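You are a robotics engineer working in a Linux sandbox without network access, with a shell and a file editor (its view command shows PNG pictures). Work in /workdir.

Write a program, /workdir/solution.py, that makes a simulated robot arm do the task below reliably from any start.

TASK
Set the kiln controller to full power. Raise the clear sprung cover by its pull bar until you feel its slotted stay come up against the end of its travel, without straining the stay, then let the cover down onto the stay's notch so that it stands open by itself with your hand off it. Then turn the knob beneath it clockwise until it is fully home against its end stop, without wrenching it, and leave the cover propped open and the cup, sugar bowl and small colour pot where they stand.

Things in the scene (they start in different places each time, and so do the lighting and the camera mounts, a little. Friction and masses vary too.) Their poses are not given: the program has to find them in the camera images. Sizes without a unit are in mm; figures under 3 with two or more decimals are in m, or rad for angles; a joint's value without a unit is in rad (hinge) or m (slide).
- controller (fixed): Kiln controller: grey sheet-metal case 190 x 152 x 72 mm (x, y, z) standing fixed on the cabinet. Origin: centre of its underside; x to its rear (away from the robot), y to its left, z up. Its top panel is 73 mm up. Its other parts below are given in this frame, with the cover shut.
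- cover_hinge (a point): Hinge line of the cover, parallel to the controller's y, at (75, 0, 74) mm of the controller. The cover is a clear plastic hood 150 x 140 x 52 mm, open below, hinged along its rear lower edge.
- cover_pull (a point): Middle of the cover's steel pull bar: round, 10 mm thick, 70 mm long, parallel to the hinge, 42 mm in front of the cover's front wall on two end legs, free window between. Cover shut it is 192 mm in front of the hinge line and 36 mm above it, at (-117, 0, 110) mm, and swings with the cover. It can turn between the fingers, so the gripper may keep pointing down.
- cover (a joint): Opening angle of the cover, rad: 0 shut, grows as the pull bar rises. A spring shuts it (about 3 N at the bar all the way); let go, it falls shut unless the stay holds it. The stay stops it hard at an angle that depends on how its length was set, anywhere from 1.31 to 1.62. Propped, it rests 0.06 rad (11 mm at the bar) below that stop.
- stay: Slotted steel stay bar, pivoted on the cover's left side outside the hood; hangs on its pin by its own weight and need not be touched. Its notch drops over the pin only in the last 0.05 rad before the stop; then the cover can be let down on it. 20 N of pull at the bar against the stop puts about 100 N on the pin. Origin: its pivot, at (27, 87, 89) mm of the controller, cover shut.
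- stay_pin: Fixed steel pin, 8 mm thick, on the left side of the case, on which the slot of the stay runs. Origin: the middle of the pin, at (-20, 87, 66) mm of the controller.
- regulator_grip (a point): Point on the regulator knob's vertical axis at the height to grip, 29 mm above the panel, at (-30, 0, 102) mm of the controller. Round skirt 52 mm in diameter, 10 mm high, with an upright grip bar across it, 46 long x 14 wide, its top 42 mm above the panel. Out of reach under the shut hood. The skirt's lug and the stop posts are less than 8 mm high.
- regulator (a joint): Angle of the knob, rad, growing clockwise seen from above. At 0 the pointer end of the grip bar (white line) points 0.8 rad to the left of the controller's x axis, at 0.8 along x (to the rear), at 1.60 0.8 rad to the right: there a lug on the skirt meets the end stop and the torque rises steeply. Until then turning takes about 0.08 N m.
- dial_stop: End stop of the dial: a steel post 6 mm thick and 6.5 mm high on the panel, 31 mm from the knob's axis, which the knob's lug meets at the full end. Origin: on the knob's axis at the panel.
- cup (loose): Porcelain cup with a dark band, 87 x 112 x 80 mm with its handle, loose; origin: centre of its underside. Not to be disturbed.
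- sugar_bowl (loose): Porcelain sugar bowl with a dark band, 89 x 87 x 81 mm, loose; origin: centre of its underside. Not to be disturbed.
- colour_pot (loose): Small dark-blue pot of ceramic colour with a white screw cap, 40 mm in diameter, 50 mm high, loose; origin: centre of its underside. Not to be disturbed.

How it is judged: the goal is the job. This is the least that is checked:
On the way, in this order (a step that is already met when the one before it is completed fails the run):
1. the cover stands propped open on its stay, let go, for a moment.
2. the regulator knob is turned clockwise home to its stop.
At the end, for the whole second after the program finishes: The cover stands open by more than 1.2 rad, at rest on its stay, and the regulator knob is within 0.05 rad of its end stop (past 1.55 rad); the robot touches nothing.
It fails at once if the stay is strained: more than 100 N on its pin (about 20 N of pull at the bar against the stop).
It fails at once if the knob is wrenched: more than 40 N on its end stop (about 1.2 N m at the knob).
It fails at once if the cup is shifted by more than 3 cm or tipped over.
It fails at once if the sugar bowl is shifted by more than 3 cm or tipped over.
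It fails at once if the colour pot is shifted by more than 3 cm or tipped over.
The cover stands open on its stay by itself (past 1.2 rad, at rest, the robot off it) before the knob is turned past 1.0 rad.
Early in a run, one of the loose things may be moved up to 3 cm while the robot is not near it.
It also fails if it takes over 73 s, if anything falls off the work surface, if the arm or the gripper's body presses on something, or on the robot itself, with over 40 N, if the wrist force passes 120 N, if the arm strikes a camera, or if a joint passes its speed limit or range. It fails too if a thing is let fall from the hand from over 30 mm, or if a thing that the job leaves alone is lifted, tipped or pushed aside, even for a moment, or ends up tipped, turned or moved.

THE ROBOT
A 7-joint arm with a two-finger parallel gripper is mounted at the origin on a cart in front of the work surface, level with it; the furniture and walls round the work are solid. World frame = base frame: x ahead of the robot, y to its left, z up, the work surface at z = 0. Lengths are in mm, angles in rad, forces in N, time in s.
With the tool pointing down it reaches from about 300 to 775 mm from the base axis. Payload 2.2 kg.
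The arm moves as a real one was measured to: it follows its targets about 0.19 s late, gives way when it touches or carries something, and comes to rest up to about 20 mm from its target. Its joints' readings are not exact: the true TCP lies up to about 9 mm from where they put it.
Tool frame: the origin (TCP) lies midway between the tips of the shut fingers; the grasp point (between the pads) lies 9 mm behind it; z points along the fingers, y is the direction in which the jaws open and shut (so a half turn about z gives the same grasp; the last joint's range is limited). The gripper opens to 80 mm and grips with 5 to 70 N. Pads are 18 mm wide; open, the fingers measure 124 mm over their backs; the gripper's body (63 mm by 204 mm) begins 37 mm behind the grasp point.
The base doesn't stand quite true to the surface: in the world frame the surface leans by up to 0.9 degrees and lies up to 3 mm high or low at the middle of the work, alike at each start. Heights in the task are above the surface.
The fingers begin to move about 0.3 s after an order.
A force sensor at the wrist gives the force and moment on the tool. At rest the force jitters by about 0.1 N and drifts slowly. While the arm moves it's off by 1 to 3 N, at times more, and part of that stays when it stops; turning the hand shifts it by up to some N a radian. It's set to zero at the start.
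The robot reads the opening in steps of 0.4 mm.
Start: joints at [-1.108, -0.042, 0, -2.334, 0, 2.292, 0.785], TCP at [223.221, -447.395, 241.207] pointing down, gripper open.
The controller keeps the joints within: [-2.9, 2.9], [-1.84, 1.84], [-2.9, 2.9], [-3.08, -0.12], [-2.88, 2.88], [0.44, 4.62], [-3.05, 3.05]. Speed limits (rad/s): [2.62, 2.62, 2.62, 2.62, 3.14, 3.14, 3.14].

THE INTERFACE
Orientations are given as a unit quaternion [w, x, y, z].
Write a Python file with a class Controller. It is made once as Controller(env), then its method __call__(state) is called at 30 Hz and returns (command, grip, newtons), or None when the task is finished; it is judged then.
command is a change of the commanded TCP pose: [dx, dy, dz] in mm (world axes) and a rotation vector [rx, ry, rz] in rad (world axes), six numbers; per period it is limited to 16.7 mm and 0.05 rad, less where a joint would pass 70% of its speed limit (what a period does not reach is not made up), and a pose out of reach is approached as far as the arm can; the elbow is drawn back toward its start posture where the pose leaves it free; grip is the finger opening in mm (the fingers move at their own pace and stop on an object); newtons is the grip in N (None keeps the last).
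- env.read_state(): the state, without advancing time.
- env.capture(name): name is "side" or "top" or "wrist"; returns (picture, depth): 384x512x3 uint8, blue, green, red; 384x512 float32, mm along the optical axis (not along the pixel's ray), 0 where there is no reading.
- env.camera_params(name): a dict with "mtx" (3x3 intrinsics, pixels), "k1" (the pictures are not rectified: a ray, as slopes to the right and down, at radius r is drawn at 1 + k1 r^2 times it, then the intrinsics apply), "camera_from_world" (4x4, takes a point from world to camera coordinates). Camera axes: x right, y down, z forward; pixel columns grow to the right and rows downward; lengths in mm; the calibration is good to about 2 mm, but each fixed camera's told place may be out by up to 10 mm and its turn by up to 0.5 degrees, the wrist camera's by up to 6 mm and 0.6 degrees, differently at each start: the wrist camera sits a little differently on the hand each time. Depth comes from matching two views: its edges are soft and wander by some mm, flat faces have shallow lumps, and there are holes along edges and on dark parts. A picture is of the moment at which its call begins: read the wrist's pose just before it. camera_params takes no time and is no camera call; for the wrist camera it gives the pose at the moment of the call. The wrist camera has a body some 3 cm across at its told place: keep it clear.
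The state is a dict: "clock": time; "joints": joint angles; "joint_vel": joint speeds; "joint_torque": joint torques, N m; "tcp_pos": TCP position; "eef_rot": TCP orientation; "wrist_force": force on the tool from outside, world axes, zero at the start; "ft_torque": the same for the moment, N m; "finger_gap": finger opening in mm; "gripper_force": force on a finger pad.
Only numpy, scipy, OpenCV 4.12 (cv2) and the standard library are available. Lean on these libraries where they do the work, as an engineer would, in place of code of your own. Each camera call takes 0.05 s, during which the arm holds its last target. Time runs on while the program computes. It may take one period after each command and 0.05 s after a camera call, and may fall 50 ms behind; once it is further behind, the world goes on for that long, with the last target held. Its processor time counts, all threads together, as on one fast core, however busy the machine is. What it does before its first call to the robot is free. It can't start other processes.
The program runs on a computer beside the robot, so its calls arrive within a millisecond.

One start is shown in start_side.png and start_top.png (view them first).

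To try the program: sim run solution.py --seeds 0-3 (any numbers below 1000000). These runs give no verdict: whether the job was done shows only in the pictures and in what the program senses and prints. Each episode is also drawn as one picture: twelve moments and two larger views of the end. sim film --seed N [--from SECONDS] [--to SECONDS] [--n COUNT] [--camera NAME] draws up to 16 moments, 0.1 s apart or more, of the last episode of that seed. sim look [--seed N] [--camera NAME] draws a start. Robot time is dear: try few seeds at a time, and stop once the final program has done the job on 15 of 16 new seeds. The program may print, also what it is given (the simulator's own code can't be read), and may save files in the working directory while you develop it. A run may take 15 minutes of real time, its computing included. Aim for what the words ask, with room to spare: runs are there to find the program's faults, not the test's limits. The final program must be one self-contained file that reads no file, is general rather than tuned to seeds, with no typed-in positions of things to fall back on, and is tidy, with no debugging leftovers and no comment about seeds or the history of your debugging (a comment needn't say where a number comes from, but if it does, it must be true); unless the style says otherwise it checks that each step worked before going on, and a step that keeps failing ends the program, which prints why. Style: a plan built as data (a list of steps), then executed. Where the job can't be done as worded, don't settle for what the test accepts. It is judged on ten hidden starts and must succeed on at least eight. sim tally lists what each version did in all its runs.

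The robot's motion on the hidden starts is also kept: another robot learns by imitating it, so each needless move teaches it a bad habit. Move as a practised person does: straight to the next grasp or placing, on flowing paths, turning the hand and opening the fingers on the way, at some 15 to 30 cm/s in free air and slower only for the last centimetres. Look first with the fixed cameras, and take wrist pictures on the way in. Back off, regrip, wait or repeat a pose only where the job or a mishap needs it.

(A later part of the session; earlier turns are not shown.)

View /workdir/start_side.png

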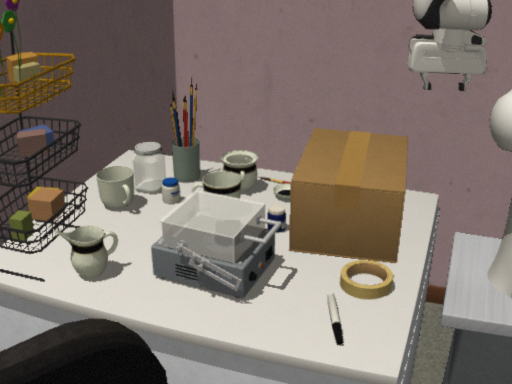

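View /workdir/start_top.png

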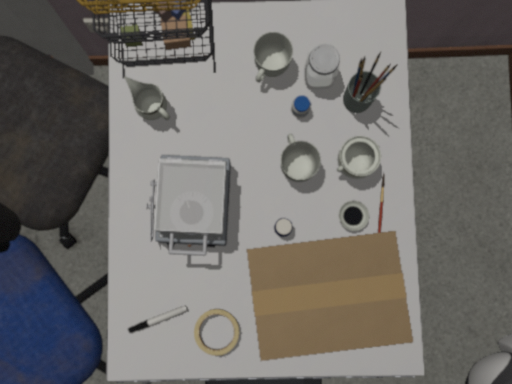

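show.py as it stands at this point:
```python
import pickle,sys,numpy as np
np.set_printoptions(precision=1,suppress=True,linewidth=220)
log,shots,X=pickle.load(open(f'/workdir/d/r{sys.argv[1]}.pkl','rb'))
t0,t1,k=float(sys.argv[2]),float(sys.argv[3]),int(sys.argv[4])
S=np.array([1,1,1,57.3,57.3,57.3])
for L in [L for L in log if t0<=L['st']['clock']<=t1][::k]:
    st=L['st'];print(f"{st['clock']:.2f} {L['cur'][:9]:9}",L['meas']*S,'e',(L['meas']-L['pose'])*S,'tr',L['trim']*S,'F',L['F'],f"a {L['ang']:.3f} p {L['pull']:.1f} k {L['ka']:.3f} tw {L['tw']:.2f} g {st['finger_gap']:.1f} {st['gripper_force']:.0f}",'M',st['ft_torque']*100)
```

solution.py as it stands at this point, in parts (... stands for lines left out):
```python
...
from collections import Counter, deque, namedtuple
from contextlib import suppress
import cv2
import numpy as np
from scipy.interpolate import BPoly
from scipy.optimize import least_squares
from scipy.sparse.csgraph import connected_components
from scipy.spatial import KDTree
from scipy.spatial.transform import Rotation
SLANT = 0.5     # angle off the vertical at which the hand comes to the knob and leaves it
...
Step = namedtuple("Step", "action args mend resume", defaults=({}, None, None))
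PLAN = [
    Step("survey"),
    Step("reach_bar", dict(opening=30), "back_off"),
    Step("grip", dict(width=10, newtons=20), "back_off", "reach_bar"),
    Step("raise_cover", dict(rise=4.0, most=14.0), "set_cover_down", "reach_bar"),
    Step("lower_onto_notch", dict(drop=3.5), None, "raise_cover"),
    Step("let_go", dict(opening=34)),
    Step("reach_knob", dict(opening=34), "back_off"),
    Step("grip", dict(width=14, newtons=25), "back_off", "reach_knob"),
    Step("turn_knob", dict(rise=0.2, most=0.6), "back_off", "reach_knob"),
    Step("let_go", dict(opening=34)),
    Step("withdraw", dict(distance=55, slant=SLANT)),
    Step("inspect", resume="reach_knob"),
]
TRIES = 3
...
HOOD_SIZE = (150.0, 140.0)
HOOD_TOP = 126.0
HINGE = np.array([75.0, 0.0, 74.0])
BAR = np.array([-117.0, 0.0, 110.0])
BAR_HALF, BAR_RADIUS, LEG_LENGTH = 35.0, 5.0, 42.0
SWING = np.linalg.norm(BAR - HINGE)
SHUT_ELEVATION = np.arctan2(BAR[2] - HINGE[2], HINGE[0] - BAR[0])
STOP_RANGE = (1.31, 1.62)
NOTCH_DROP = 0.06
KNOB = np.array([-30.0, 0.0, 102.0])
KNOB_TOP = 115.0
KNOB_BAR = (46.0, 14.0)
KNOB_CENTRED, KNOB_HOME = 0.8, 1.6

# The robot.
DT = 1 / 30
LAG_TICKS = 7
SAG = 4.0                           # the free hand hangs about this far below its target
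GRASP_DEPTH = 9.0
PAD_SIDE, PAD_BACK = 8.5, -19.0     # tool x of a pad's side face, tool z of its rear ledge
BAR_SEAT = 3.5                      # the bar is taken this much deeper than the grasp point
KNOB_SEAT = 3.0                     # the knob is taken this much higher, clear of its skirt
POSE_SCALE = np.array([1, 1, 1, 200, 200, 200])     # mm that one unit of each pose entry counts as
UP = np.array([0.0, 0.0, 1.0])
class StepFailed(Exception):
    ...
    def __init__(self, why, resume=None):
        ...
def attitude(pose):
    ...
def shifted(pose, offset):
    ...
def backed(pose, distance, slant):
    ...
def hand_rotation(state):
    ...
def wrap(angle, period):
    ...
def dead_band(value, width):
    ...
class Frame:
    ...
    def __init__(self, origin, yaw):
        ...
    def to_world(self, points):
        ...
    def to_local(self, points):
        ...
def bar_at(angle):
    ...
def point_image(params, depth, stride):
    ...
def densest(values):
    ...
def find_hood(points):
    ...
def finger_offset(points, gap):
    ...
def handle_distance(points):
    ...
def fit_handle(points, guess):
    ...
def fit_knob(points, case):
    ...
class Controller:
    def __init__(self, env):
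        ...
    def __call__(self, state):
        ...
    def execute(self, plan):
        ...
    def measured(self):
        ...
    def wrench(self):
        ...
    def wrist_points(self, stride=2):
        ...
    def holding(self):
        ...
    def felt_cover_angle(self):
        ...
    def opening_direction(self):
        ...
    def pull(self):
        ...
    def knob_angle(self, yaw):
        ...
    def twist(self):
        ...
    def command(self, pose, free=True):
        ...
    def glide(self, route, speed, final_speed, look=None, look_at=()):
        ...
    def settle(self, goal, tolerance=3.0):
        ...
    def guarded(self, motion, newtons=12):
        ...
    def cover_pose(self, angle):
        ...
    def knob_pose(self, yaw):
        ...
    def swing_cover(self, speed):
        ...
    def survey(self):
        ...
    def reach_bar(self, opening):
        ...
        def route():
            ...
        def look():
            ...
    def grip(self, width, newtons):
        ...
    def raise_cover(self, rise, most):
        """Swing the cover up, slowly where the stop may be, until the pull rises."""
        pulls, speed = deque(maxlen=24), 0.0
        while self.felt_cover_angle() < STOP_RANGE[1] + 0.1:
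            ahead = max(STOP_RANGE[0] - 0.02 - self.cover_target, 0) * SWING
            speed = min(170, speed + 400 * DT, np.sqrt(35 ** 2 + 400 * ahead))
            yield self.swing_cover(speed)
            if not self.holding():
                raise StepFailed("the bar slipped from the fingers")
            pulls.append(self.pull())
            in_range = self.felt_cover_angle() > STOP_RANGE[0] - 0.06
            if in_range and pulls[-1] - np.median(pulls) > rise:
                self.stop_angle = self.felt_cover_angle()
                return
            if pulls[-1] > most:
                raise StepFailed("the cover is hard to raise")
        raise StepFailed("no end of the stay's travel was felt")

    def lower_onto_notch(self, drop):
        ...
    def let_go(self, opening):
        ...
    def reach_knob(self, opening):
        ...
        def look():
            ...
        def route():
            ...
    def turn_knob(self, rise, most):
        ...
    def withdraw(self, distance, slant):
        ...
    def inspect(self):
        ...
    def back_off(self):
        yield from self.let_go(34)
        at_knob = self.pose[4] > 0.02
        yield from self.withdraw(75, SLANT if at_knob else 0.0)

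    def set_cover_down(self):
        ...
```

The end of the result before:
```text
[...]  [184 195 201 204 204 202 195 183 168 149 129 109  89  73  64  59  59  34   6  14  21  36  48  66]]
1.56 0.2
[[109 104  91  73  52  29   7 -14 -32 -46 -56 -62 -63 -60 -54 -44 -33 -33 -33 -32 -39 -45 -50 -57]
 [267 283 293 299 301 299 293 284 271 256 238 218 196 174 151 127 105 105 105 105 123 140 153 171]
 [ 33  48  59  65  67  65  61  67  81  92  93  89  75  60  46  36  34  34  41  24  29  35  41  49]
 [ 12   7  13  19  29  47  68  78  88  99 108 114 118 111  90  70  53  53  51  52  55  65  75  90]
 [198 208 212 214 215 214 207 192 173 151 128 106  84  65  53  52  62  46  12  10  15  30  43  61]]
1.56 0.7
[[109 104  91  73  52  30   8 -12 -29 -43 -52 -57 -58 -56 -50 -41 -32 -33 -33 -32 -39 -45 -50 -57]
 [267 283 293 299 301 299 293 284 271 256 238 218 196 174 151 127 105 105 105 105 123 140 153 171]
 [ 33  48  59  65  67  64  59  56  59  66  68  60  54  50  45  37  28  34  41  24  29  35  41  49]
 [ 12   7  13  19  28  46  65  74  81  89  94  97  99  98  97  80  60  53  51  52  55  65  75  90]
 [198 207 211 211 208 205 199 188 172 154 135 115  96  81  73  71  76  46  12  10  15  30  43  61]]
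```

```bash
cd /workdir; sed -i 's/opening=34/opening=38/; s/self.let_go(34)/self.let_go(36)/' solution.py; cat solution.py hook.py > dev.py; sim run dev.py --seeds 3,5,6,7 | grep -v -e fit_ -e find_ -e finger_; python3 summ.py 4
```

```text
seed 3: ran (17.83 s)
  peaks (forces smoothed over 0.04 s; joint_speed as a share of its limit): {'wrist_N': 10.87, 'joint_speed': 0.42}
  printed:
    The cover stands on its stay and the knob is home.
    TAG 35.20 survey@0.0 reach_bar@0.1 grip@4.6 raise_cover@5.2 lower_onto_notch@8.1 let_go@8.9 reach_knob@9.4 grip@12.4 turn_knob@13.0 let_go@15.3 withdraw@15.8 inspect@16.4
seed 5: ran (18.07 s)
  peaks (forces smoothed over 0.04 s; joint_speed as a share of its limit): {'wrist_N': 10.87, 'joint_speed': 0.38}
  printed:
    The cover stands on its stay and the knob is home.
    TAG 41.09 survey@0.0 reach_bar@0.1 grip@4.7 raise_cover@5.3 lower_onto_notch@8.2 let_go@9.1 reach_knob@9.6 grip@12.6 turn_knob@13.2 let_go@15.6 withdraw@16.1 inspect@16.7
seed 6: ran (19.37 s)
  peaks (forces smoothed over 0.04 s; joint_speed as a share of its limit): {'wrist_N': 9.88, 'joint_speed': 0.33}
  printed:
    The cover stands on its stay and the knob is home.
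    TAG 6.13 survey@0.0 reach_bar@0.1 grip@4.6 raise_cover@5.2 lower_onto_notch@9.5 let_go@10.5 reach_knob@11.0 grip@14.1 turn_knob@14.7 let_go@16.9 withdraw@17.4 inspect@18.0
seed 7: ran (18.37 s)
  peaks (forces smoothed over 0.04 s; joint_speed as a share of its limit): {'wrist_N': 11.04, 'joint_speed': 0.35}
  printed:
    The cover stands on its stay and the knob is home.
    TAG 14.08 survey@0.0 reach_bar@0.1 grip@4.7 raise_cover@5.3 lower_onto_notch@8.6 let_go@9.3 reach_knob@9.9 grip@12.9 turn_knob@13.5 let_go@15.8 withdraw@16.4 inspect@17.0
seed 3 drawn, picture: /workdir/pics/film_22_3.png
seed 5 drawn, picture: /workdir/pics/film_22_5.png
seed 6 drawn, picture: /workdir/pics/film_22_6.png
seed 7 drawn, picture: /workdir/pics/film_22_7.png
4 run
r41.09.pkl [605.9 175.4   6.4] yaw -0.00 stop 1.354 noise 0.2 pull 8.2 notch@0.073 push -4.1 bar y 1.0 z -6.9 | knob 0.29->1.606 tw 0.30 max 0.16 Fturn 8.9 zmin -3.1 seen 1.628 | clr cover 11 fing 10 box 69 q6 2.94 q1 0.94 T 16.7
r35.20.pkl [569.2 142.5   6.2] yaw 0.11 stop 1.367 noise 0.7 pull 9.0 notch@0.074 push -3.8 bar y 0.9 z -7.7 | knob 0.33->1.619 tw 0.38 max 0.18 Fturn 9.2 zmin -2.2 seen 1.594 | clr cover 8 fing 8 box 29 q6 2.99 q1 0.99 T 16.5
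r14.08.pkl [596.8 182.8   6.4] yaw -0.00 stop 1.421 noise 0.6 pull 8.8 notch@0.076 push -2.8 bar y 1.1 z -7.8 | knob 0.42->1.623 tw 0.36 max 0.14 Fturn 5.8 zmin -2.6 seen 1.622 | clr cover 9 fing 8 box 67 q6 2.87 q1 0.77 T 17.0
r6.13.pkl [591.9 149.2   6.1] yaw 0.04 stop 1.625 noise 0.7 pull 7.9 notch@0.087 push -3.4 bar y 1.1 z -8.9 | knob 0.37->1.618 tw 0.41 max 0.35 Fturn 4.2 zmin -0.2 seen 1.617 | clr cover 21 fing 5 box 45 q6 2.64 q1 0.47 T 18.0
```

```bash
cd /workdir; python3 show.py 6.13 8.9 11.9 3 | cut -c1-215;  python3 show.py 35.20 4.3 9.5 4 | cut -c1-215; python3 show.py 35.20 12 16.5 4 | cut -c1-215; sim film --seed 3 --from 8 --to 17 --n 16 --camera top
```

View /workdir/pics/film_22_3.png

```text
8.90 raise_cov [693.8 142.7 273.   91.7  -0.8  -1.6] e [-17.4 -11.1   6.1  -0.5  -0.8  -1.6] tr [-2.5 -5.2 -0.5  0.3 -0.4 -1.2] F [-2.4 -2.2  4.6] a 1.520 p 3.1 k -0.762 tw 0.02 g 9.4 20 M [-52.5  88.6 -16.3]
9.00 raise_cov [697.4 142.7 272.4  91.7  -0.7  -1.6] e [-17.2 -11.3   6.3  -0.5  -0.7  -1.6] tr [-2.5 -5.2 -0.5  0.3 -0.4 -1.2] F [-1.9 -1.3  5. ] a 1.538 p 2.7 k -0.762 tw 0.03 g 9.4 20 M [-49.1  84.8 -15.3]
9.10 raise_cov [701.  142.7 271.7  91.7  -0.7  -1.6] e [-17.  -11.4   6.5  -0.5  -0.7  -1.6] tr [-2.5 -5.3 -0.5  0.3 -0.4 -1.2] F [-2.1 -1.9  4.3] a 1.557 p 2.9 k -0.762 tw 0.02 g 9.4 20 M [-51.9  85.1 -16.5]
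9.20 raise_cov [704.5 142.7 270.9  91.7  -0.7  -1.6] e [-16.9 -11.6   6.7  -0.5  -0.7  -1.6] tr [-2.5 -5.6 -0.5  0.3 -0.4 -1.2] F [-2.  -2.5  5. ] a 1.575 p 3.0 k -0.761 tw 0.01 g 9.4 20 M [-52.   84.7 -16.7]
9.30 raise_cov [708.  142.6 270.2  91.7  -0.7  -1.6] e [-16.7 -11.7   7.   -0.5  -0.7  -1.6] tr [-2.5 -6.1 -0.5  0.3 -0.4 -1.2] F [-1.3 -2.1  4.9] a 1.593 p 2.3 k -0.761 tw 0.02 g 9.4 20 M [-51.1  83.3 -16.5]
9.40 raise_cov [711.5 142.6 269.3  91.7  -0.7  -1.6] e [-16.6 -11.9   7.2  -0.5  -0.7  -1.6] tr [-2.5 -6.3 -0.5  0.3 -0.4 -1.2] F [-1.7 -1.9  4.8] a 1.611 p 2.8 k -0.761 tw 0.02 g 9.4 20 M [-47.3  87.1 -16.1]
9.50 raise_cov [713.7 142.7 268.7  91.7  -0.7  -1.3] e [-17.6 -11.9   7.7  -0.5  -0.7  -1.3] tr [-2.5 -6.5 -0.5  0.3 -0.4 -1.2] F [-5.1 -2.2  5.4] a 1.623 p 6.3 k -0.762 tw 0.02 g 9.4 20 M [-53.4 144.9 -16.9]
9.60 lower_ont [714.9 142.7 268.4  91.7  -0.7  -0.9] e [ -2.2 -11.4   3.   -0.5  -0.7  -0.9] tr [-2.5 -6.6 -0.5  0.3 -0.4 -1.2] F [-6.4 -2.1  6.3] a 1.629 p 7.8 k -0.762 tw 0.04 g 9.4 20 M [-57.2 175.8 -15.3]
9.70 lower_ont [715.3 142.7 268.3  91.7  -0.7  -0.8] e [  9.  -10.9   0.4  -0.5  -0.7  -0.8] tr [-2.5 -7.1 -0.5  0.3 -0.4 -1.2] F [-6.4 -3.1  6.5] a 1.631 p 7.9 k -0.762 tw 0.03 g 9.4 20 M [-77.3 177.9 -15.7]
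9.80 lower_ont [714.  142.7 268.7  91.8  -0.8  -0.7] e [ 10.6 -10.8   0.1  -0.5  -0.8  -0.7] tr [-2.5 -7.7 -0.5  0.3 -0.4 -1.2] F [-3.3 -2.7  6. ] a 1.624 p 4.7 k -0.762 tw 0.02 g 9.4 20 M [-68.2 111.6 -15.8]
9.90 lower_ont [710.4 142.7 269.5  91.8  -0.9  -0.4] e [ 10.  -10.8   0.5  -0.4  -0.9  -0.4] tr [-2.5 -7.9 -0.5  0.3 -0.4 -1.2] F [-1.2 -1.2  3.8] a 1.606 p 2.0 k -0.763 tw 0.01 g 9.4 20 M [-53.9  49.6 -15.8]
10.00 lower_ont [707.4 142.6 270.1  91.9  -0.9  -0.4] e [  9.9 -10.7   0.6  -0.4  -0.9  -0.4] tr [-2.5 -7.9 -0.5  0.3 -0.4 -1.2] F [-0.9 -1.5  3.3] a 1.590 p 1.6 k -0.764 tw 0.02 g 9.4 20 M [-49.1  38.2 -15.1]
10.10 lower_ont [705.  142.7 270.6  91.9  -0.9  -0.4] e [ 10.4 -10.5   0.6  -0.3  -0.9  -0.4] tr [-2.5 -7.9 -0.5  0.3 -0.4 -1.2] F [-0.7 -1.4  4.3] a 1.578 p 1.6 k -0.765 tw -0.01 g 9.4 20 M [-48.7  29.7 -17.6]
10.20 lower_ont [702.6 142.7 271.1  92.   -0.9  -0.5] e [ 11.  -10.4   0.7  -0.3  -0.9  -0.5] tr [-2.5 -8.  -0.5  0.3 -0.4 -1.2] F [-0.2 -2.   3.8] a 1.565 p 0.9 k -0.766 tw -0.02 g 9.4 20 M [-47.3  21.3 -18.5]
10.30 lower_ont [700.1 142.7 271.5  92.   -0.9  -0.5] e [ 11.5 -10.3   0.7  -0.2  -0.9  -0.5] tr [-2.5 -8.2 -0.5  0.3 -0.4 -1.2] F [-0.1 -1.9  3.5] a 1.553 p 0.7 k -0.767 tw -0.02 g 9.4 20 M [-44.2  15.7 -18.7]
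10.40 lower_ont [697.8 142.7 271.8  92.1  -0.9  -0.7] e [ 12.2 -10.1   0.7  -0.2  -0.9  -0.7] tr [-2.5 -8.2 -0.5  0.3 -0.4 -1.2] F [ 0.9 -1.5  2.6] a 1.541 p -0.4 k -0.768 tw -0.02 g 9.4 20 M [-39.  -19.7 -17.7]
10.50 let_go    [696.7 142.7 272.   92.1  -0.9  -1. ] e [ 4.1 -3.6  0.3 -0.1 -0.3 -0.4] tr [-0.9 -3.   2.4  0.1 -0.1 -0.4] F [ 3.1 -0.7  2.9] a 1.535 p -2.6 k -0.768 tw -0.01 g 9.4 20 M [-32.6 -51.1 -16.3]
10.60 let_go    [696.  142.6 272.2  92.1  -0.8  -1.2] e [-0.1 -0.9  0.3  0.  -0.  -0.4] tr [-0.2 -0.6  3.6  0.  -0.  -0.1] F [ 3.  -0.3 -0.1] a 1.532 p -3.0 k -0.768 tw -0.02 g 9.4 20 M [-15.3 -49.7 -17. ]
10.70 let_go    [696.  142.5 272.2  92.1  -0.9  -1.2] e [-0.8 -0.3  0.3  0.  -0.  -0.3] tr [-0.  -0.1  3.9  0.  -0.  -0. ] F [ 3.2  0.9 -0.2] a 1.532 p -3.2 k -0.768 tw -0.03 g 9.4 20 M [ 10.4 -55.5 -17.4]
10.80 let_go    [696.1 142.5 272.4  92.1  -0.9  -1.2] e [-0.8 -0.2  0.5  0.  -0.  -0.4] tr [-0. -0.  4.  0. -0. -0.] F [ 1.1  0.3 -0.3] a 1.532 p -1.2 k -0.768 tw -0.00 g 10.6 0 M [ -4.8  -2.6 -15.7]
10.90 let_go    [696.3 142.1 272.5  92.1  -0.9  -1.3] e [-0.7 -0.6  0.6 -0.  -0.1 -0.4] tr [-0. -0.  4.  0. -0. -0.] F [ 0.4 -0.3  0.6] a 1.533 p -0.3 k -0.767 tw -0.01 g 18.5 0 M [-10.3  15.  -17.5]
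11.00 reach_kno [696.4 141.5 272.5  92.   -1.   -1.3] e [-0.6 -1.2 -0.1 -0.1 -0.1 -0.4] tr [0.1 0.1 3.9 0.  0.  0. ] F [ 0.4 -0.2  0.4] a 1.533 p -0.4 k -0.767 tw -0.01 g 28.3 0 M [-10.2  15.  -16.9]
11.15 reach_kno [696.4 141.2 272.5  92.   -1.   -1.3] e [ 0.2 -1.5 -6.   0.1 -0.1 -0.4] tr [0.2 0.5 3.8 0.  0.  0.1] F [ 0.5 -0.2 -0. ] a 1.533 p -0.5 k -0.766 tw -0.01 g 37.3 0 M [ -9.8  15.2 -17.4]
11.25 reach_kno [696.6 141.3 272.8  92.   -1.   -1.3] e [  5.2  -1.3 -15.4   1.5  -0.2  -0.4] tr [0.3 0.9 3.6 0.1 0.1 0.2] F [ 0.5 -0.2 -0.2] a 1.534 p -0.5 k -0.766 tw -0.00 g 38.1 0 M [-10.8  14.4 -16.1]
11.35 reach_kno [696.9 141.8 275.   91.9  -0.9  -1.3] e [ 16.3  -0.8 -22.2   4.6  -0.3  -0.5] tr [0.3 1.  3.6 0.1 0.1 0.3] F [ 0.7  0.1 -0.2] a 1.534 p -0.7 k -0.765 tw -0.01 g 38.1 0 M [-10.   11.7 -16.7]
11.45 reach_kno [696.1 142.4 279.9  91.1  -0.7  -1.2] e [ 31.2  -0.  -23.4   8.5  -0.3  -0.4] tr [0.2 1.1 3.9 0.1 0.1 0.3] F [ 0.6  0.3 -0.6] a 1.527 p -0.6 k -0.751 tw 0.03 g 38.1 0 M [-10.3  14.  -13. ]
11.55 reach_kno [692.9 143.4 288.   88.5  -0.4  -1.2] e [ 45.2   1.4 -17.6  11.1  -0.4  -0.5] tr [-0.1  1.1  4.3  0.1  0.   0.3] F [1.4 0.1 0.7] a 1.507 p -1.3 k -0.705 tw 0.02 g 38.1 0 M [ -9.9   8.3 -14. ]
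11.65 reach_kno [684.8 144.9 296.5  84.5  -0.2  -1.2] e [54.   3.5 -8.8 12.3 -0.5 -0.6] tr [-0.7  1.   4.6  0.1  0.   0.4] F [ 1.9 -0.7  0.4] a 1.466 p -1.8 k -0.635 tw 0.02 g 38.1 0 M [-10.    4.9 -14.3]
11.75 reach_kno [670.3 145.9 302.6  79.7  -0.1  -0.7] e [56.   5.3  0.  12.8 -0.7 -0.1] tr [-1.5  0.8  4.7  0.1  0.   0.4] F [ 2.2 -0.1  0.9] a 1.400 p -2.2 k -0.552 tw 0.01 g 38.1 0 M [ -8.9   7.8 -15.3]
11.85 reach_kno [652.1 146.2 306.   74.7  -0.3   0. ] e [53.9  6.6  8.2 13.1 -1.2  0.5] tr [-2.3  0.6  4.8  0.   0.   0.3] F [2.  0.1 1.5] a 1.320 p -2.1 k -0.465 tw 0.02 g 38.1 0 M [ -7.8  14.3 -13.9]
4.30 reach_bar [452.4 129.2 131.4  96.    0.3   0.3] e [-0.4 -1.  15.  -0.   0.3  0.3] tr [ 7.9  1.3 -0.3  1.1 -0.2 -0.8] F [-0.8 -1.2 -0.1] a 0.091 p 0.3 k -0.770 tw 0.01 g 30.2 0 M [-4.   3.   0.9]
4.43 reach_bar [453.2 129.3 123.7  96.4   0.2   0.2] e [ 0.4 -0.9 11.   0.4  0.2  0.2] tr [ 7.8  1.6 -0.7  1.  -0.2 -0.9] F [-1.5 -1.   0.1] a 0.055 p 0.3 k -0.777 tw 0.01 g 30.2 0 M [-4.4  4.4  0.9]
4.57 reach_bar [453.3 129.6 116.3  96.7   0.2   0.2] e [ 0.5 -0.6  3.6  0.7  0.2  0.2] tr [ 7.6  1.9 -1.3  0.8 -0.3 -0.9] F [-1.3 -0.7 -0.5] a 0.018 p 0.8 k -0.782 tw 0.01 g 30.2 0 M [-4.1  5.   1.1]
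4.70 grip      [453.5 129.9 112.2  96.8   0.2   0.3] e [ 0.6 -0.3 -0.6  0.8  0.2  0.3] tr [ 3.8  1.1 -1.5  0.5 -0.4 -1. ] F [ 0.1 -0.   0.1] a -0.002 p -0.1 k -0.784 tw -0.00 g 30.2 0 M [-3.1  4.7  0.9]
4.83 grip      [453.5 130.1 111.3  96.8   0.1   0.2] e [ 0.6 -0.1 -1.4  0.8  0.1  0.2] tr [ 3.5  1.2 -1.   0.1 -0.5 -1.1] F [-0.2  0.3  0. ] a -0.007 p 0.0 k -0.785 tw -0.00 g 30.2 0 M [-2.9  5.   1.1]
4.97 grip      [453.7 130.1 111.3  96.9   0.    0.2] e [ 0.9 -0.1 -1.4  0.9  0.   0.2] tr [ 3.5  1.2 -0.8  0.1 -0.5 -1.2] F [-0.3 -0.  -0.1] a -0.006 p 0.1 k -0.786 tw -0.00 g 26.8 0 M [-3.   5.   1.1]
5.10 grip      [453.9 130.1 111.3  96.9  -0.    0.1] e [ 1.  -0.2 -1.4  0.9 -0.   0.1] tr [ 3.5  1.2 -0.8  0.1 -0.5 -1.2] F [-0.  -0.3 -0. ] a -0.006 p 0.0 k -0.786 tw -0.00 g 14.3 0 M [-3.   5.2  0.7]
5.23 raise_cov [453.2 130.  110.7  96.8  -0.1   0.2] e [-0.2 -0.3 -4.6  0.8 -0.1  0.2] tr [ 2.9  1.  -0.8  0.1 -0.5 -1.2] F [-2.7 -0.5  2.5] a -0.010 p -2.0 k -0.785 tw -0.07 g 9.4 20 M [-10.1  61.8  -5.8]
5.37 raise_cov [453.2 130.  110.8  96.8  -0.2   0.1] e [ -2.3  -0.5 -14.1   0.8  -0.2   0.1] tr [ 2.   1.  -0.8  0.1 -0.5 -1.2] F [-2.4 -0.3  2.5] a -0.009 p -2.0 k -0.785 tw -0.08 g 9.4 20 M [-10.7  60.2  -7.2]
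5.50 raise_cov [453.5 130.  111.5  96.9  -0.2   0.1] e [ -6.9  -1.  -29.5   0.8  -0.2   0.1] tr [ 0.   1.  -0.8  0.1 -0.5 -1.2] F [-5.4 -1.4 -1.6] a -0.005 p 2.6 k -0.785 tw -0.08 g 9.4 20 M [-24.3 119.6  -7.6]
5.63 raise_cov [454.2 130.1 114.9  96.9  -0.3  -0.1] e [-14.7  -1.8 -46.7   0.8  -0.3  -0.1] tr [-0.7  1.  -0.8  0.1 -0.5 -1.2] F [-2.7 -0.5 -3.6] a 0.012 p 4.1 k -0.786 tw -0.08 g 9.4 20 M [-6.2 69.4 -7.6]
5.77 raise_cov [457.2 130.2 127.4  96.6  -0.5   0.1] e [-22.7  -2.9 -54.    0.6  -0.5   0.1] tr [-1.9  1.  -0.8  0.1 -0.5 -1.2] F [-4.8 -1.1 -2.7] a 0.078 p 3.9 k -0.781 tw -0.05 g 9.4 20 M [-16.7 111.2  -5. ]
5.90 raise_cov [464.1 130.4 148.4  96.2  -0.8   0.2] e [-28.9  -4.1 -51.4   0.2  -0.8   0.2] tr [-3.4  1.  -0.8  0.1 -0.5 -1.2] F [-5.8 -0.8 -2.7] a 0.192 p 4.7 k -0.774 tw -0.02 g 9.4 20 M [-23.8 104.9  -2.1]
6.03 raise_cov [474.9 130.9 172.   95.8  -1.   -0.2] e [-33.3  -5.2 -44.6  -0.2  -1.   -0.2] tr [-3.7  1.  -0.8  0.1 -0.5 -1.2] F [-3.3 -2.  -2.6] a 0.326 p 4.0 k -0.768 tw 0.02 g 9.4 20 M [-24.   72.4   1.6]
6.17 raise_cov [487.9 131.5 192.9  95.6  -1.1  -0.6] e [-37.3  -6.3 -38.5  -0.4  -1.1  -0.6] tr [-3.7  0.4 -0.8  0.1 -0.5 -1.2] F [-3.6 -2.6 -1.4] a 0.452 p 3.4 k -0.763 tw 0.04 g 9.4 20 M [-27.6  85.9   3. ]
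6.30 raise_cov [502.2 132.3 211.   95.5  -1.1  -0.9] e [-41.5  -7.5 -33.2  -0.5  -1.1  -0.9] tr [-3.7  0.2 -0.8  0.1 -0.5 -1.2] F [-0.9 -0.4 -4.8] a 0.570 p 4.2 k -0.762 tw 0.03 g 9.4 20 M [-10.7  25.3   4.1]
6.43 raise_cov [518.4 133.2 227.2  95.5  -1.1  -1.3] e [-45.3  -8.7 -27.5  -0.6  -1.1  -1.3] tr [-3.1  0.2 -0.8  0.1 -0.5 -1.2] F [-1.1 -1.5 -4.9] a 0.687 p 4.1 k -0.761 tw 0.04 g 9.4 20 M [-18.9  50.1   4.3]
6.57 raise_cov [535.2 134.2 240.5  95.4  -1.1  -1.2] e [-47.6  -9.7 -21.7  -0.6  -1.1  -1.2] tr [-3.1  0.1 -0.8  0.1 -0.5 -1.2] F [-3.  -1.3 -1.7] a 0.795 p 3.6 k -0.760 tw 0.05 g 9.4 20 M [-31.7  79.    4.7]
6.70 raise_cov [553.3 135.3 252.   95.4  -1.1  -1.2] e [-45.6 -10.3 -14.7  -0.6  -1.1  -1.2] tr [-3.1  0.1 -0.8  0.1 -0.5 -1.2] F [-3.7 -1.3 -1.2] a 0.904 p 4.0 k -0.760 tw 0.05 g 9.4 20 M [-43.9  96.7   4.2]
6.83 raise_cov [570.8 136.4 260.8  95.4  -1.   -1.2] e [-41.  -10.6  -8.6  -0.7  -1.   -1.2] tr [-3.1 -0.2 -0.8  0.1 -0.5 -1.2] F [-4.2 -2.6 -0.3] a 1.003 p 4.3 k -0.759 tw 0.07 g 9.4 20 M [-54.  102.4   5.9]
6.97 raise_cov [586.5 137.3 266.9  95.3  -1.   -1.2] e [-34.7 -10.6  -3.8  -0.7  -1.   -1.2] tr [-3.1 -0.8 -0.8  0.1 -0.5 -1.2] F [-4.1 -2.1  2.6] a 1.088 p 3.3 k -0.758 tw 0.07 g 9.4 20 M [-60.  115.4   5.3]
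7.10 raise_cov [599.4 138.1 270.8  95.3  -0.9  -1.3] e [-27.6 -10.5  -0.5  -0.7  -0.9  -1.3] tr [-3.1 -1.8 -0.8  0.1 -0.5 -1.2] F [-3.  -2.8  2.2] a 1.155 p 2.7 k -0.758 tw 0.07 g 9.4 20 M [-60.6 106.6   5.5]
7.23 raise_cov [608.9 138.8 273.1  95.3  -0.9  -1.3] e [-22.6 -10.3   1.4  -0.7  -0.9  -1.3] tr [-3.1 -2.6 -0.8  0.1 -0.5 -1.2] F [-2.6 -3.   1.4] a 1.205 p 2.6 k -0.758 tw 0.04 g 9.4 20 M [-49.1  91.7   2.7]
7.37 raise_cov [615.6 139.1 274.1  95.3  -0.9  -1.4] e [-20.5 -10.4   2.2  -0.7  -0.9  -1.4] tr [-3.1 -3.3 -0.8  0.1 -0.5 -1.2] F [-3.2 -2.5  2.5] a 1.239 p 3.0 k -0.758 tw 0.04 g 9.4 20 M [-48.4  92.8   3.3]
7.50 raise_cov [620.9 139.5 274.7  95.3  -0.9  -1.4] e [-20.  -10.6   2.6  -0.7  -0.9  -1.4] tr [-3.1 -3.8 -0.8  0.1 -0.5 -1.2] F [-3.2 -2.5  4. ] a 1.265 p 2.9 k -0.758 tw 0.04 g 9.4 20 M [-47.  104.9   2.7]
7.63 raise_cov [625.6 139.8 275.   95.3  -0.9  -1.5] e [-19.9 -10.8   3.   -0.7  -0.9  -1.5] tr [-3.1 -4.2 -0.8  0.1 -0.5 -1.2] F [-3.8 -2.1  4.6] a 1.289 p 3.5 k -0.759 tw 0.04 g 9.4 20 M [-48.  102.3   3. ]
7.77 raise_cov [630.5 140.  275.3  95.3  -0.9  -1.5] e [-19.6 -11.    3.4  -0.7  -0.9  -1.5] tr [-3.1 -4.7 -0.8  0.1 -0.5 -1.2] F [-3.9 -2.4  4.1] a 1.313 p 3.8 k -0.759 tw 0.04 g 9.4 20 M [-43.  102.4   2.7]
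7.90 raise_cov [635.2 140.3 275.5  95.4  -1.   -1.5] e [-19.6 -11.2   3.8  -0.7  -1.   -1.5] tr [-3.1 -5.2 -0.8  0.1 -0.5 -1.2] F [-4.  -2.5  5. ] a 1.337 p 4.0 k -0.759 tw 0.04 g 9.4 20 M [-42.1  95.8   2.5]
8.03 raise_cov [639.8 140.7 275.6  95.4  -1.   -1.5] e [-19.6 -11.4   4.1  -0.7  -1.   -1.5] tr [-3.1 -5.3 -0.8  0.1 -0.5 -1.2] F [-5.4 -2.4  5.6] a 1.360 p 5.5 k -0.759 tw 0.04 g 9.4 20 M [-42.5 136.5   2.1]
8.17 lower_ont [641.4 140.8 275.6  95.4  -1.   -1. ] e [-10.4 -10.4   3.7  -0.7  -1.   -1. ] tr [-3.1 -5.6 -0.8  0.1 -0.5 -1.2] F [-8.  -2.8  4.8] a 1.368 p 8.2 k -0.759 tw 0.04 g 9.4 20 M [-52.3 187.1   1.5]
8.30 lower_ont [641.7 140.8 275.5  95.4  -1.   -0.6] e [ 9.8 -8.3  3.9 -0.6 -1.  -0.6] tr [-3.1 -5.9 -0.8  0.1 -0.5 -1.2] F [-8.3 -3.1  7.3] a 1.370 p 8.4 k -0.759 tw 0.04 g 9.4 20 M [-64.5 191.5   1.4]
8.43 lower_ont [639.2 140.6 275.5  95.4  -1.1  -0.5] e [11.2 -8.1  4.1 -0.6 -1.1 -0.5] tr [-3.1 -6.6 -0.8  0.1 -0.5 -1.2] F [-2.5 -2.6  5.9] a 1.357 p 2.6 k -0.760 tw 0.03 g 9.4 20 M [-43.1  71.2   2.6]
8.57 lower_ont [633.2 140.2 275.2  95.5  -1.1  -0.1] e [ 9.3 -8.   4.2 -0.5 -1.1 -0.1] tr [-3.1 -6.8 -0.8  0.1 -0.5 -1.2] F [-1.6 -1.6  4.2] a 1.327 p 1.5 k -0.762 tw 0.01 g 9.4 20 M [-34.5  47.    1.4]
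8.70 lower_ont [628.9 139.9 274.9  95.5  -1.1  -0.2] e [ 8.9 -7.9  4.3 -0.5 -1.1 -0.2] tr [-3.1 -6.8 -0.8  0.1 -0.5 -1.2] F [-1.9 -1.4  4.6] a 1.305 p 1.7 k -0.762 tw 0.01 g 9.4 20 M [-29.1  35.    1.3]
8.83 lower_ont [626.7 139.7 274.7  95.6  -1.1  -0.5] e [10.7 -7.7  4.6 -0.5 -1.1 -0.5] tr [-3.1 -6.8 -0.8  0.1 -0.5 -1.2] F [ 0.7 -0.9  4.3] a 1.294 p -1.0 k -0.763 tw 0.00 g 9.4 20 M [-20.3 -25.7   1.8]
8.97 let_go    [625.8 139.7 274.6  95.6  -1.   -1. ] e [ 2.  -1.7  1.  -0.1 -0.2 -0.4] tr [-0.7 -1.5  3.   0.  -0.1 -0.3] F [ 3.2 -0.8  3.9] a 1.290 p -3.4 k -0.763 tw -0.01 g 9.4 20 M [-14.9 -58.9   1.2]
9.10 let_go    [625.6 139.6 274.8  95.6  -1.1  -1.1] e [-0.3 -0.4  0.3 -0.  -0.  -0.4] tr [-0.1 -0.2  3.9  0.  -0.  -0. ] F [ 3.3  0.9 -0.4] a 1.289 p -3.3 k -0.763 tw -0.01 g 9.4 20 M [ 21.8 -66.6   1.8]
9.23 let_go    [625.8 139.5 274.9  95.6  -1.1  -1.1] e [-0.4 -0.2  0.3 -0.  -0.1 -0.4] tr [-0. -0.  4.  0. -0. -0.] F [ 1.2  0.4 -0.4] a 1.290 p -1.2 k -0.763 tw 0.00 g 10.6 1 M [ 11.3 -16.4   2.3]
9.37 let_go    [625.9 139.  275.   95.5  -1.2  -1.2] e [-0.3 -0.7  0.3 -0.  -0.1 -0.4] tr [-0. -0.  4.  0. -0. -0.] F [-0.4 -0.1 -0.3] a 1.290 p 0.5 k -0.762 tw -0.00 g 21.9 0 M [-1.7  9.5  0.9]
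12.02 reach_kno [517.4 129.2 131.8  34.   15.2   0. ] e [-11.4  -2.   16.2  -0.   -0.3   0. ] tr [ 6.3  3.5  0.7 -1.2  0.8  0.1] F [ 0.2  0.4 -0.4] a 0.222 p 0.3 k 0.311 tw -0.01 g 38.1 0 M [-19.6  38.3   1.2]
12.15 reach_kno [523.  131.7 124.4  34.   15.4   0. ] e [-8.3 -1.1 14.4 -0.1 -0.1  0. ] tr [ 7.7  3.  -0.4 -1.2  0.9  0.1] F [-0.   0.4  0.1] a 0.187 p -0.1 k 0.313 tw -0.01 g 38.1 0 M [-19.6  38.4   1.2]
12.28 reach_kno [528.  133.1 116.4  33.8  15.4   0. ] e [-3.3  0.2  6.3 -0.2 -0.1  0. ] tr [ 8.5  2.4 -1.5 -1.1  0.9  0.1] F [-0.4  1.   0.6] a 0.142 p -0.4 k 0.315 tw -0.01 g 38.1 0 M [-19.6  37.4   1.4]
12.42 grip      [531.5 133.5 110.   33.6  15.4   0.1] e [ 0.2  0.6 -0.  -0.4 -0.1  0.1] tr [ 6.4  1.4 -2.1 -1.   1.   0.1] F [ 0.3 -0.4 -0.3] a 0.100 p 0.2 k 0.318 tw 0.00 g 38.1 0 M [-21.5  37.9   0.2]
12.55 grip      [533.  133.4 107.2  33.5  15.4   0.3] e [ 1.7  0.5 -2.9 -0.6 -0.1  0.3] tr [ 4.   0.8 -1.2 -0.8  1.   0. ] F [-0.1 -0.4 -0. ] a 0.081 p 0.0 k 0.321 tw 0.01 g 38.1 0 M [-21.8  37.    0.8]
12.68 grip      [533.3 133.4 107.1  33.3  15.5   0.4] e [ 2.   0.6 -3.  -0.7  0.   0.4] tr [ 3.5  0.7 -0.3 -0.6  1.  -0.1] F [-0.  -0.4 -0.1] a 0.080 p 0.1 k 0.323 tw -0.00 g 38.1 0 M [-21.2  38.2   0.2]
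12.82 grip      [533.5 133.7 107.3  33.3  15.6   0.4] e [ 2.2  0.9 -2.7 -0.8  0.1  0.4] tr [ 3.5  0.7 -0.3 -0.6  1.  -0.1] F [-0.4 -0.5  0.1] a 0.083 p -0.0 k 0.324 tw 0.00 g 28.7 0 M [-21.3  38.9   0.5]
12.95 grip      [533.5 134.  107.4  33.3  15.7   0.5] e [ 2.2  1.1 -2.6 -0.8  0.2  0.5] tr [ 3.5  0.7 -0.3 -0.6  1.  -0.1] F [ 0.  -0.3 -0. ] a 0.084 p 0.0 k 0.325 tw 0.00 g 15.8 0 M [-21.4  39.3   0.9]
13.08 turn_knob [533.8 133.4 107.5  33.2  15.8   0.5] e [ 2.7  0.3 -2.5  1.   0.3  0.5] tr [ 3.5  0.7 -0.3 -0.6  1.  -0.1] F [-0.7 -0.9 -1.5] a 0.085 p 1.7 k 0.326 tw 0.12 g 13.9 25 M [-50.1  48.6   6.8]
13.22 turn_knob [533.8 133.4 107.5  33.   15.8   0.6] e [ 3.1 -0.4 -2.5  5.8  0.3  0.6] tr [ 3.5  0.7 -0.3 -0.6  1.  -0.1] F [-0.9 -1.  -1.3] a 0.085 p 1.6 k 0.329 tw 0.15 g 13.9 25 M [-48.   50.8  10.7]
13.35 turn_knob [533.8 133.7 107.5  30.3  15.7   0.8] e [ 3.5 -1.2 -2.6 10.   0.2  0.8] tr [ 3.5  0.7 -0.3 -0.6  1.  -0.1] F [-6.3 -0.8  6.7] a 0.085 p -4.8 k 0.376 tw 0.18 g 13.9 25 M [-11.1 132.2  34.7]
13.48 turn_knob [533.4 134.6 107.5  24.9  15.5   0.7] e [ 3.5 -1.4 -2.5 11.5 -0.   0.7] tr [ 3.5  0.7 -0.3 -0.6  1.  -0.1] F [-4.2 -0.7  5.2] a 0.084 p -3.9 k 0.470 tw 0.12 g 13.9 25 M [-17.1 110.4  22.9]
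13.62 turn_knob [533.  135.7 107.6  18.4  15.3   0.3] e [ 3.2 -1.4 -2.5 11.8 -0.2  0.3] tr [ 3.5  0.7 -0.3 -0.6  1.  -0.1] F [-1.  -1.1 -0.9] a 0.084 p 1.2 k 0.584 tw 0.07 g 13.9 25 M [-5.1 52.2 12.1]
13.75 turn_knob [532.7 136.9 107.6  11.5  15.3   0.1] e [ 3.1 -1.4 -2.4 11.9 -0.2  0.1] tr [ 3.5  0.7 -0.3 -0.6  1.  -0.1] F [-0.6 -0.6 -1.3] a 0.084 p 1.5 k 0.704 tw 0.02 g 13.9 25 M [21.2 47.3 13.7]
13.88 turn_knob [532.5 138.  107.5   4.7  15.5  -0.2] e [ 2.7 -1.4 -2.5 11.8 -0.  -0.2] tr [ 3.5  0.7 -0.3 -0.6  1.  -0.1] F [-0.5 -1.5 -0.7] a 0.083 p 0.9 k 0.824 tw -0.02 g 13.9 25 M [ 9.9 52.8  6.5]
14.02 turn_knob [532.3 139.1 107.4  -2.2  16.   -0.2] e [ 2.3 -1.4 -2.6 11.9  0.5 -0.2] tr [ 3.5  0.7 -0.3 -0.6  1.  -0.1] F [-1.2 -0.6  0.6] a 0.082 p -0.2 k 0.944 tw -0.03 g 13.9 25 M [ 0.1 78.2  2.9]
14.15 turn_knob [532.  140.  107.3  -9.   16.7  -0.1] e [ 1.8 -1.6 -2.8 11.9  1.2 -0.1] tr [ 3.5  0.7 -0.3 -0.6  1.  -0.1] F [ 3.   0.4 -2.1] a 0.081 p 1.2 k 1.062 tw 0.00 g 13.9 25 M [36.5 10.5 18.7]
14.28 turn_knob [532.1 141.  107.1 -15.8  16.8   0. ] e [ 1.4 -1.6 -2.9 11.2  1.3  0. ] tr [ 3.5  0.7 -0.3 -0.6  1.  -0.1] F [ 5.3  0.6 -3.3] a 0.080 p 1.8 k 1.181 tw -0.00 g 13.9 25 M [39.4  4.1 20.2]
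14.42 turn_knob [532.3 141.8 107.  -22.3  16.7   0.1] e [ 1.2 -1.4 -3.1  9.5  1.2  0.1] tr [ 3.5  0.7 -0.3 -0.6  1.  -0.1] F [ 4.6 -0.1 -2.7] a 0.079 p 1.4 k 1.294 tw -0.00 g 13.9 25 M [34.5  8.6 18.6]
14.55 turn_knob [532.6 142.5 106.9 -27.8  16.7   0.1] e [ 1.2 -1.2 -3.2  7.4  1.2  0.1] tr [ 3.5  0.7 -0.3 -0.6  1.  -0.1] F [ 3.7 -0.5 -2.5] a 0.079 p 1.5 k 1.390 tw -0.01 g 13.9 25 M [34.6 14.7 16.7]
14.68 turn_knob [532.9 143.  106.8 -32.1  16.6   0.1] e [ 1.3 -1.  -3.2  5.2  1.1  0.1] tr [ 3.5  0.7 -0.3 -0.6  1.  -0.1] F [ 3.2 -0.7 -1.9] a 0.079 p 1.0 k 1.465 tw -0.01 g 13.9 25 M [34.8 20.1 15.8]
14.82 turn_knob [533.1 143.4 106.8 -35.   16.6   0.2] e [ 1.4 -0.8 -3.3  3.8  1.1  0.2] tr [ 3.5  0.7 -0.3 -0.6  1.  -0.1] F [ 2.9 -1.  -1.2] a 0.080 p 0.5 k 1.517 tw -0.02 g 13.9 25 M [34.3 25.6 13.7]
14.95 turn_knob [533.3 143.6 106.8 -37.   16.5   0.2] e [ 1.4 -0.8 -3.2  3.3  1.   0.2] tr [ 3.5  0.7 -0.3 -0.6  1.  -0.1] F [ 3.3 -0.5 -1.9] a 0.080 p 0.9 k 1.551 tw -0.01 g 13.9 25 M [36.5 19.4 16.4]
15.08 turn_knob [533.4 143.7 106.8 -38.7  16.6   0.2] e [ 1.3 -0.8 -3.3  3.2  1.1  0.2] tr [ 3.5  0.7 -0.3 -0.6  1.  -0.1] F [ 3.4 -1.6 -2.1] a 0.080 p 1.2 k 1.580 tw -0.00 g 13.9 25 M [35.3 13.5 17.1]
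15.22 turn_knob [533.5 143.9 106.8 -40.2  16.6   0.2] e [ 1.3 -0.8 -3.3  3.2  1.1  0.2] tr [ 3.5  0.7 -0.3 -0.6  1.  -0.1] F [ 3.9 -1.4 -1.8] a 0.081 p 0.8 k 1.607 tw -0.01 g 13.9 25 M [31.3  4.5 17.4]
15.35 let_go    [533.6 143.9 106.8 -41.4  16.7   0. ] e [ 0.5 -0.4 -1.2  0.8  0.5 -0. ] tr [ 1.3  0.2  2.4 -0.2  0.4 -0. ] F [ 3.8 -1.4 -2.4] a 0.081 p 1.4 k 1.628 tw 0.31 g 13.9 25 M [26.9  3.9 48.1]
15.48 let_go    [533.6 144.  106.7 -41.5  17.   -0.3] e [ 0.1 -0.1 -0.2 -0.1  0.3 -0.3] tr [ 0.2  0.   3.8 -0.   0.  -0. ] F [ 3.2  0.3 -1.3] a 0.080 p 0.4 k 1.629 tw 0.09 g 13.9 25 M [70.1  8.7 35.8]
15.62 let_go    [533.6 144.  106.7 -40.5  17.2  -0.6] e [ 0.1  0.  -0.1  0.7  0.5 -0.7] tr [ 0.  0.  4. -0.  0. -0.] F [1.5 0.5 1.8] a 0.080 p -2.2 k 1.613 tw -0.07 g 13.9 25 M [64.8 23.8 15. ]
15.75 let_go    [533.4 142.9 105.5 -40.3  17.3  -0.9] e [-0.1 -1.1 -1.2  0.9  0.6 -1. ] tr [ 0.  0.  4. -0.  0. -0.] F [ 1.4 -0.3  0.2] a 0.070 p -0.6 k 1.608 tw -0.14 g 23.0 0 M [34.9 30.7  0.4]
15.88 withdraw  [533.1 141.8 104.1 -40.2  17.3  -1.1] e [ 1.  -3.4 -6.2  1.   0.6 -1.2] tr [ 0.1  0.6  4.7 -0.3 -0.2  0.3] F [ 0.8 -0.5 -0. ] a 0.056 p -0.2 k 1.606 tw -0.14 g 35.4 0 M [34.6 33.5 -1.2]
16.02 withdraw  [533.  142.1 104.2 -40.2  17.3  -1.1] e [  6.2  -7.8 -19.    0.9   0.6  -1.1] tr [ 0.3  1.3  5.7 -0.6 -0.4  0.7] F [ 0.6 -1.1 -0.8] a 0.057 p 0.6 k 1.607 tw -0.14 g 37.7 0 M [34.4 35.9 -1.2]
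16.15 withdraw  [534.5 145.5 110.2 -40.5  17.6  -0.4] e [ 14.2 -10.1 -28.9   0.7   0.9  -0.5] tr [ 0.   1.5  6.1 -0.8 -0.5  0.9] F [ 0.7 -0.3 -0.9] a 0.112 p 0.6 k 1.612 tw -0.15 g 38.1 0 M [36.9 33.5 -0.9]
16.28 withdraw  [533.9 151.6 123.2 -40.7  17.7   0. ] e [ 18.1  -7.9 -26.7   0.4   1.   -0.1] tr [-1.2  1.5  6.7 -0.9 -0.7  0.9] F [ 1.6 -1.   0.5] a 0.217 p -1.1 k 1.616 tw -0.15 g 38.1 0 M [33.3 32.4 -0.4]
16.42 withdraw  [530.  159.1 139.6 -40.9  17.5   0.3] e [ 16.3  -2.2 -15.5   0.2   0.8   0.2] tr [-4.   1.1  7.7 -1.  -0.9  0.9] F [-0.9 -0.5  1. ] a 0.325 p -0.4 k 1.620 tw -0.15 g 38.1 0 M [36.6 33.2  0.2]
picture: /workdir/pics/part_1_3.png
```

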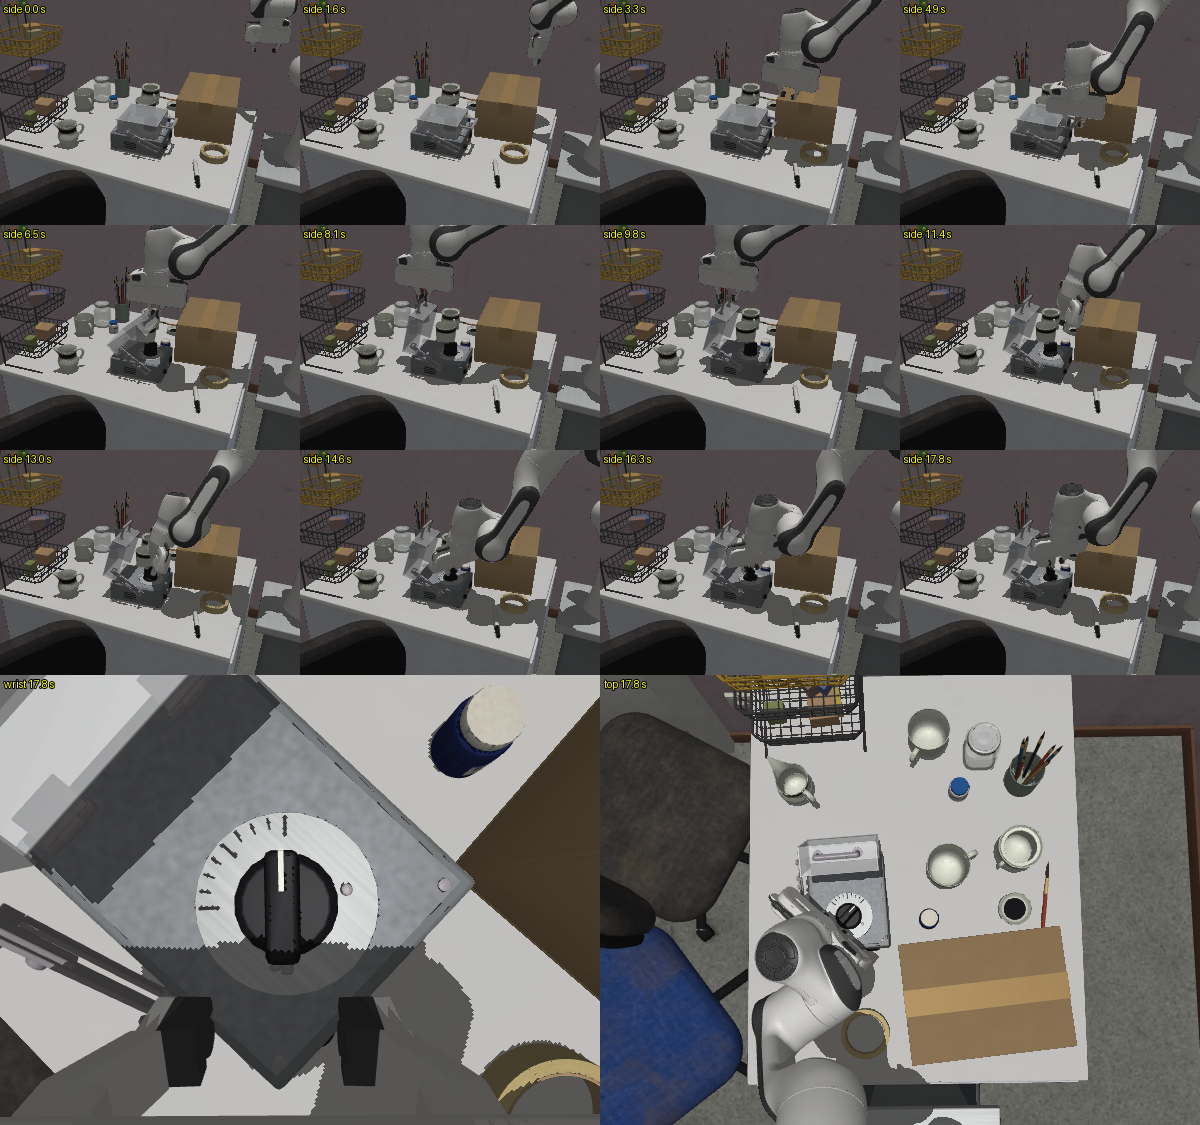

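```bash
cd /workdir; python3 - <<'E'
s=open('solution.py').read()
def rep(a,b):
    global s
    assert s.count(a)==1,a
    s=s.replace(a,b)
rep('pulls[-1] - np.median(pulls) > rise:','pulls[-1] > max(np.median(pulls), SPRING_PULL / 2) + rise:')
rep('NOTCH_DROP = 0.06\n','NOTCH_DROP = 0.06\nSPRING_PULL = 3.0\n')
open('solution.py','w').write(s)
E
cat > f1.py <<'E'

_C=Controller
class Controller(_C):
    n=Counter()
    def grip(s,width,newtons):
        s.n[width]+=1
        if s.n[width]==1: yield from s.withdraw(32,0.0); yield from s.settle(s.pose)
        yield from super().grip(width,newtons)
    def raise_cover(s,**k):
        s.n['r']+=1
        for c in super().raise_cover(**k):
            yield c
            if s.n['r']==1 and s.felt_cover_angle()>1.35: s.stop_angle=s.felt_cover_angle(); return
    def turn_knob(s,**k):
        s.n['t']+=1
        for c in super().turn_knob(**k):
            yield c
            if s.n['t']==1 and s.knob_angle(s.measured()[3])>1.2: return
E
cat > f2.py <<'E'

_C=Controller
class Controller(_C):
    n=Counter()
    def raise_cover(s,**k):
        s.n['r']+=1
        for c in super().raise_cover(**k):
            yield c
            if s.n['r']==1 and s.felt_cover_angle()>0.6: raise StepFailed('injected')
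E
cat solution.py hook.py f1.py > dev1.py; cat solution.py hook.py f2.py > dev2.py; (sim run dev1.py --seeds 4; sim run dev2.py --seeds 7) | grep -v -e find_ -e finger_
```

```text
seed 4: ran (35.85 s)
  peaks (forces smoothed over 0.04 s; joint_speed as a share of its limit): {'wrist_N': 10.73, 'joint_speed': 0.35}
  printed:
    grip failed: the fingers stopped at 0 mm, not 10 mm
    lower_onto_notch failed: the notch did not take the cover where it should
    grip failed: the fingers stopped at 0 mm, not 14 mm
    inspect failed: the knob stands at 1.26 rad
    The cover stands on its stay and the knob is home.
    TAG 43.93 survey@0.0 reach_bar@0.1 grip@4.7 withdraw@4.7 back_off@7.4 let_go@7.4 withdraw@8.0 reach_bar@8.7 grip@10.3 raise_cover@10.9 lower_onto_notch@13.7 raise_cover@14.8 lower_onto_notch@17.0 let_go@18.0 reach_knob@18.5 grip@21.4 withdraw@21.4 back_off@24.1 let_go@24.1 withdraw@24.7 reach_knob@25.4 grip@27.1 turn_knob@27.7 let_go@29.0 withdraw@29.5 inspect@30.1 reach_knob@30.2 grip@31.5 turn_knob@32.1 let_go@33.3 withdraw@33.8 inspect@34.5
    fit_handle (array([610.4, 161.6,   6.1]), np.float64(-0.056)) 0.017
    fit_handle (array([612.5, 160.2,   6.2]), np.float64(-0.052)) 0.016
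    fit_handle (array([613. , 160. ,   6.4]), np.float64(-0.043)) 0.016
    fit_handle (array([612.9, 161.3,   6.4]), np.float64(-0.04)) 0.016
    fit_knob (array([584.9, 152.7, 106.6]), np.float64(0.492)) 0.005
    fit_knob (array([583.2, 159.4, 106.8]), np.float64(0.496)) 0.004
    fit_knob (array([582.1, 159.8, 106.7]), np.float64(0.459)) 0.004
    fit_knob (array([582.9, 159.6, 106.8]), np.float64(0.455)) 0.006
    fit_knob (array([581.8, 159.3, 106.9]), np.float64(0.454)) 0.004
    fit_knob (array([582. , 160.9, 106.8]), np.float64(0.458)) 0.008
    fit_knob (array([583.4, 159.7, 106.6]), np.float64(-0.495)) 0.008
    fit_knob (array([582.9, 160.4, 106.6]), np.float64(-0.508)) 0.008
    fit_knob (array([583.1, 160.1, 106.6]), np.float64(-0.511)) 0.004
    fit_knob (array([583.2, 160.3, 106.7]), np.float64(-0.526)) 0.004
    fit_knob (array([583.8, 159.9, 106.5]), np.float64(-0.874)) 0.008
seed 4 drawn, picture: /workdir/pics/film_23_4.png
1 run
seed 7: ran (21.73 s)
  peaks (forces smoothed over 0.04 s; joint_speed as a share of its limit): {'wrist_N': 16.22, 'joint_speed': 0.2}
  printed:
    raise_cover failed: injected
    reach_bar failed: the hand stays 7 mm from its place
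    reach_bar failed: the hand stays 6 mm from its place
    reach_bar failed: the hand stays 6 mm from its place
    Giving up: reach_bar failed 3 times.
    TAG 14.08 survey@0.0 reach_bar@0.1 grip@4.7 raise_cover@5.3 set_cover_down@6.5 back_off@7.9 let_go@7.9 withdraw@8.4 reach_bar@9.2 back_off@12.0 let_go@12.0 withdraw@12.3 reach_bar@13.0 back_off@15.7 let_go@15.7 withdraw@16.0 reach_bar@16.7 back_off@19.4 let_go@19.4 withdraw@19.7
    fit_handle (array([594.8, 185.5,   6. ]), np.float64(-0.008)) 0.019
    fit_handle (array([596.8, 182.8,   6.4]), np.float64(-0.002)) 0.02
    fit_handle (array([597.3, 181.9,   6.4]), np.float64(0.0)) 0.02
    fit_handle (array([597.2, 182.8,   6.5]), np.float64(-0.0)) 0.012
    fit_handle (array([597.3, 181.5,   6.4]), np.float64(-0.003)) 0.02
    fit_handle (array([597.1, 181.9,   6.5]), np.float64(-0.008)) 0.016
    fit_handle (array([597.5, 181.9,   6.4]), np.float64(-0.003)) 0.016
    fit_handle (array([597.2, 182.8,   6.4]), np.float64(0.002)) 0.016
seed 7 drawn, picture: /workdir/pics/film_24_7.png
1 run
```

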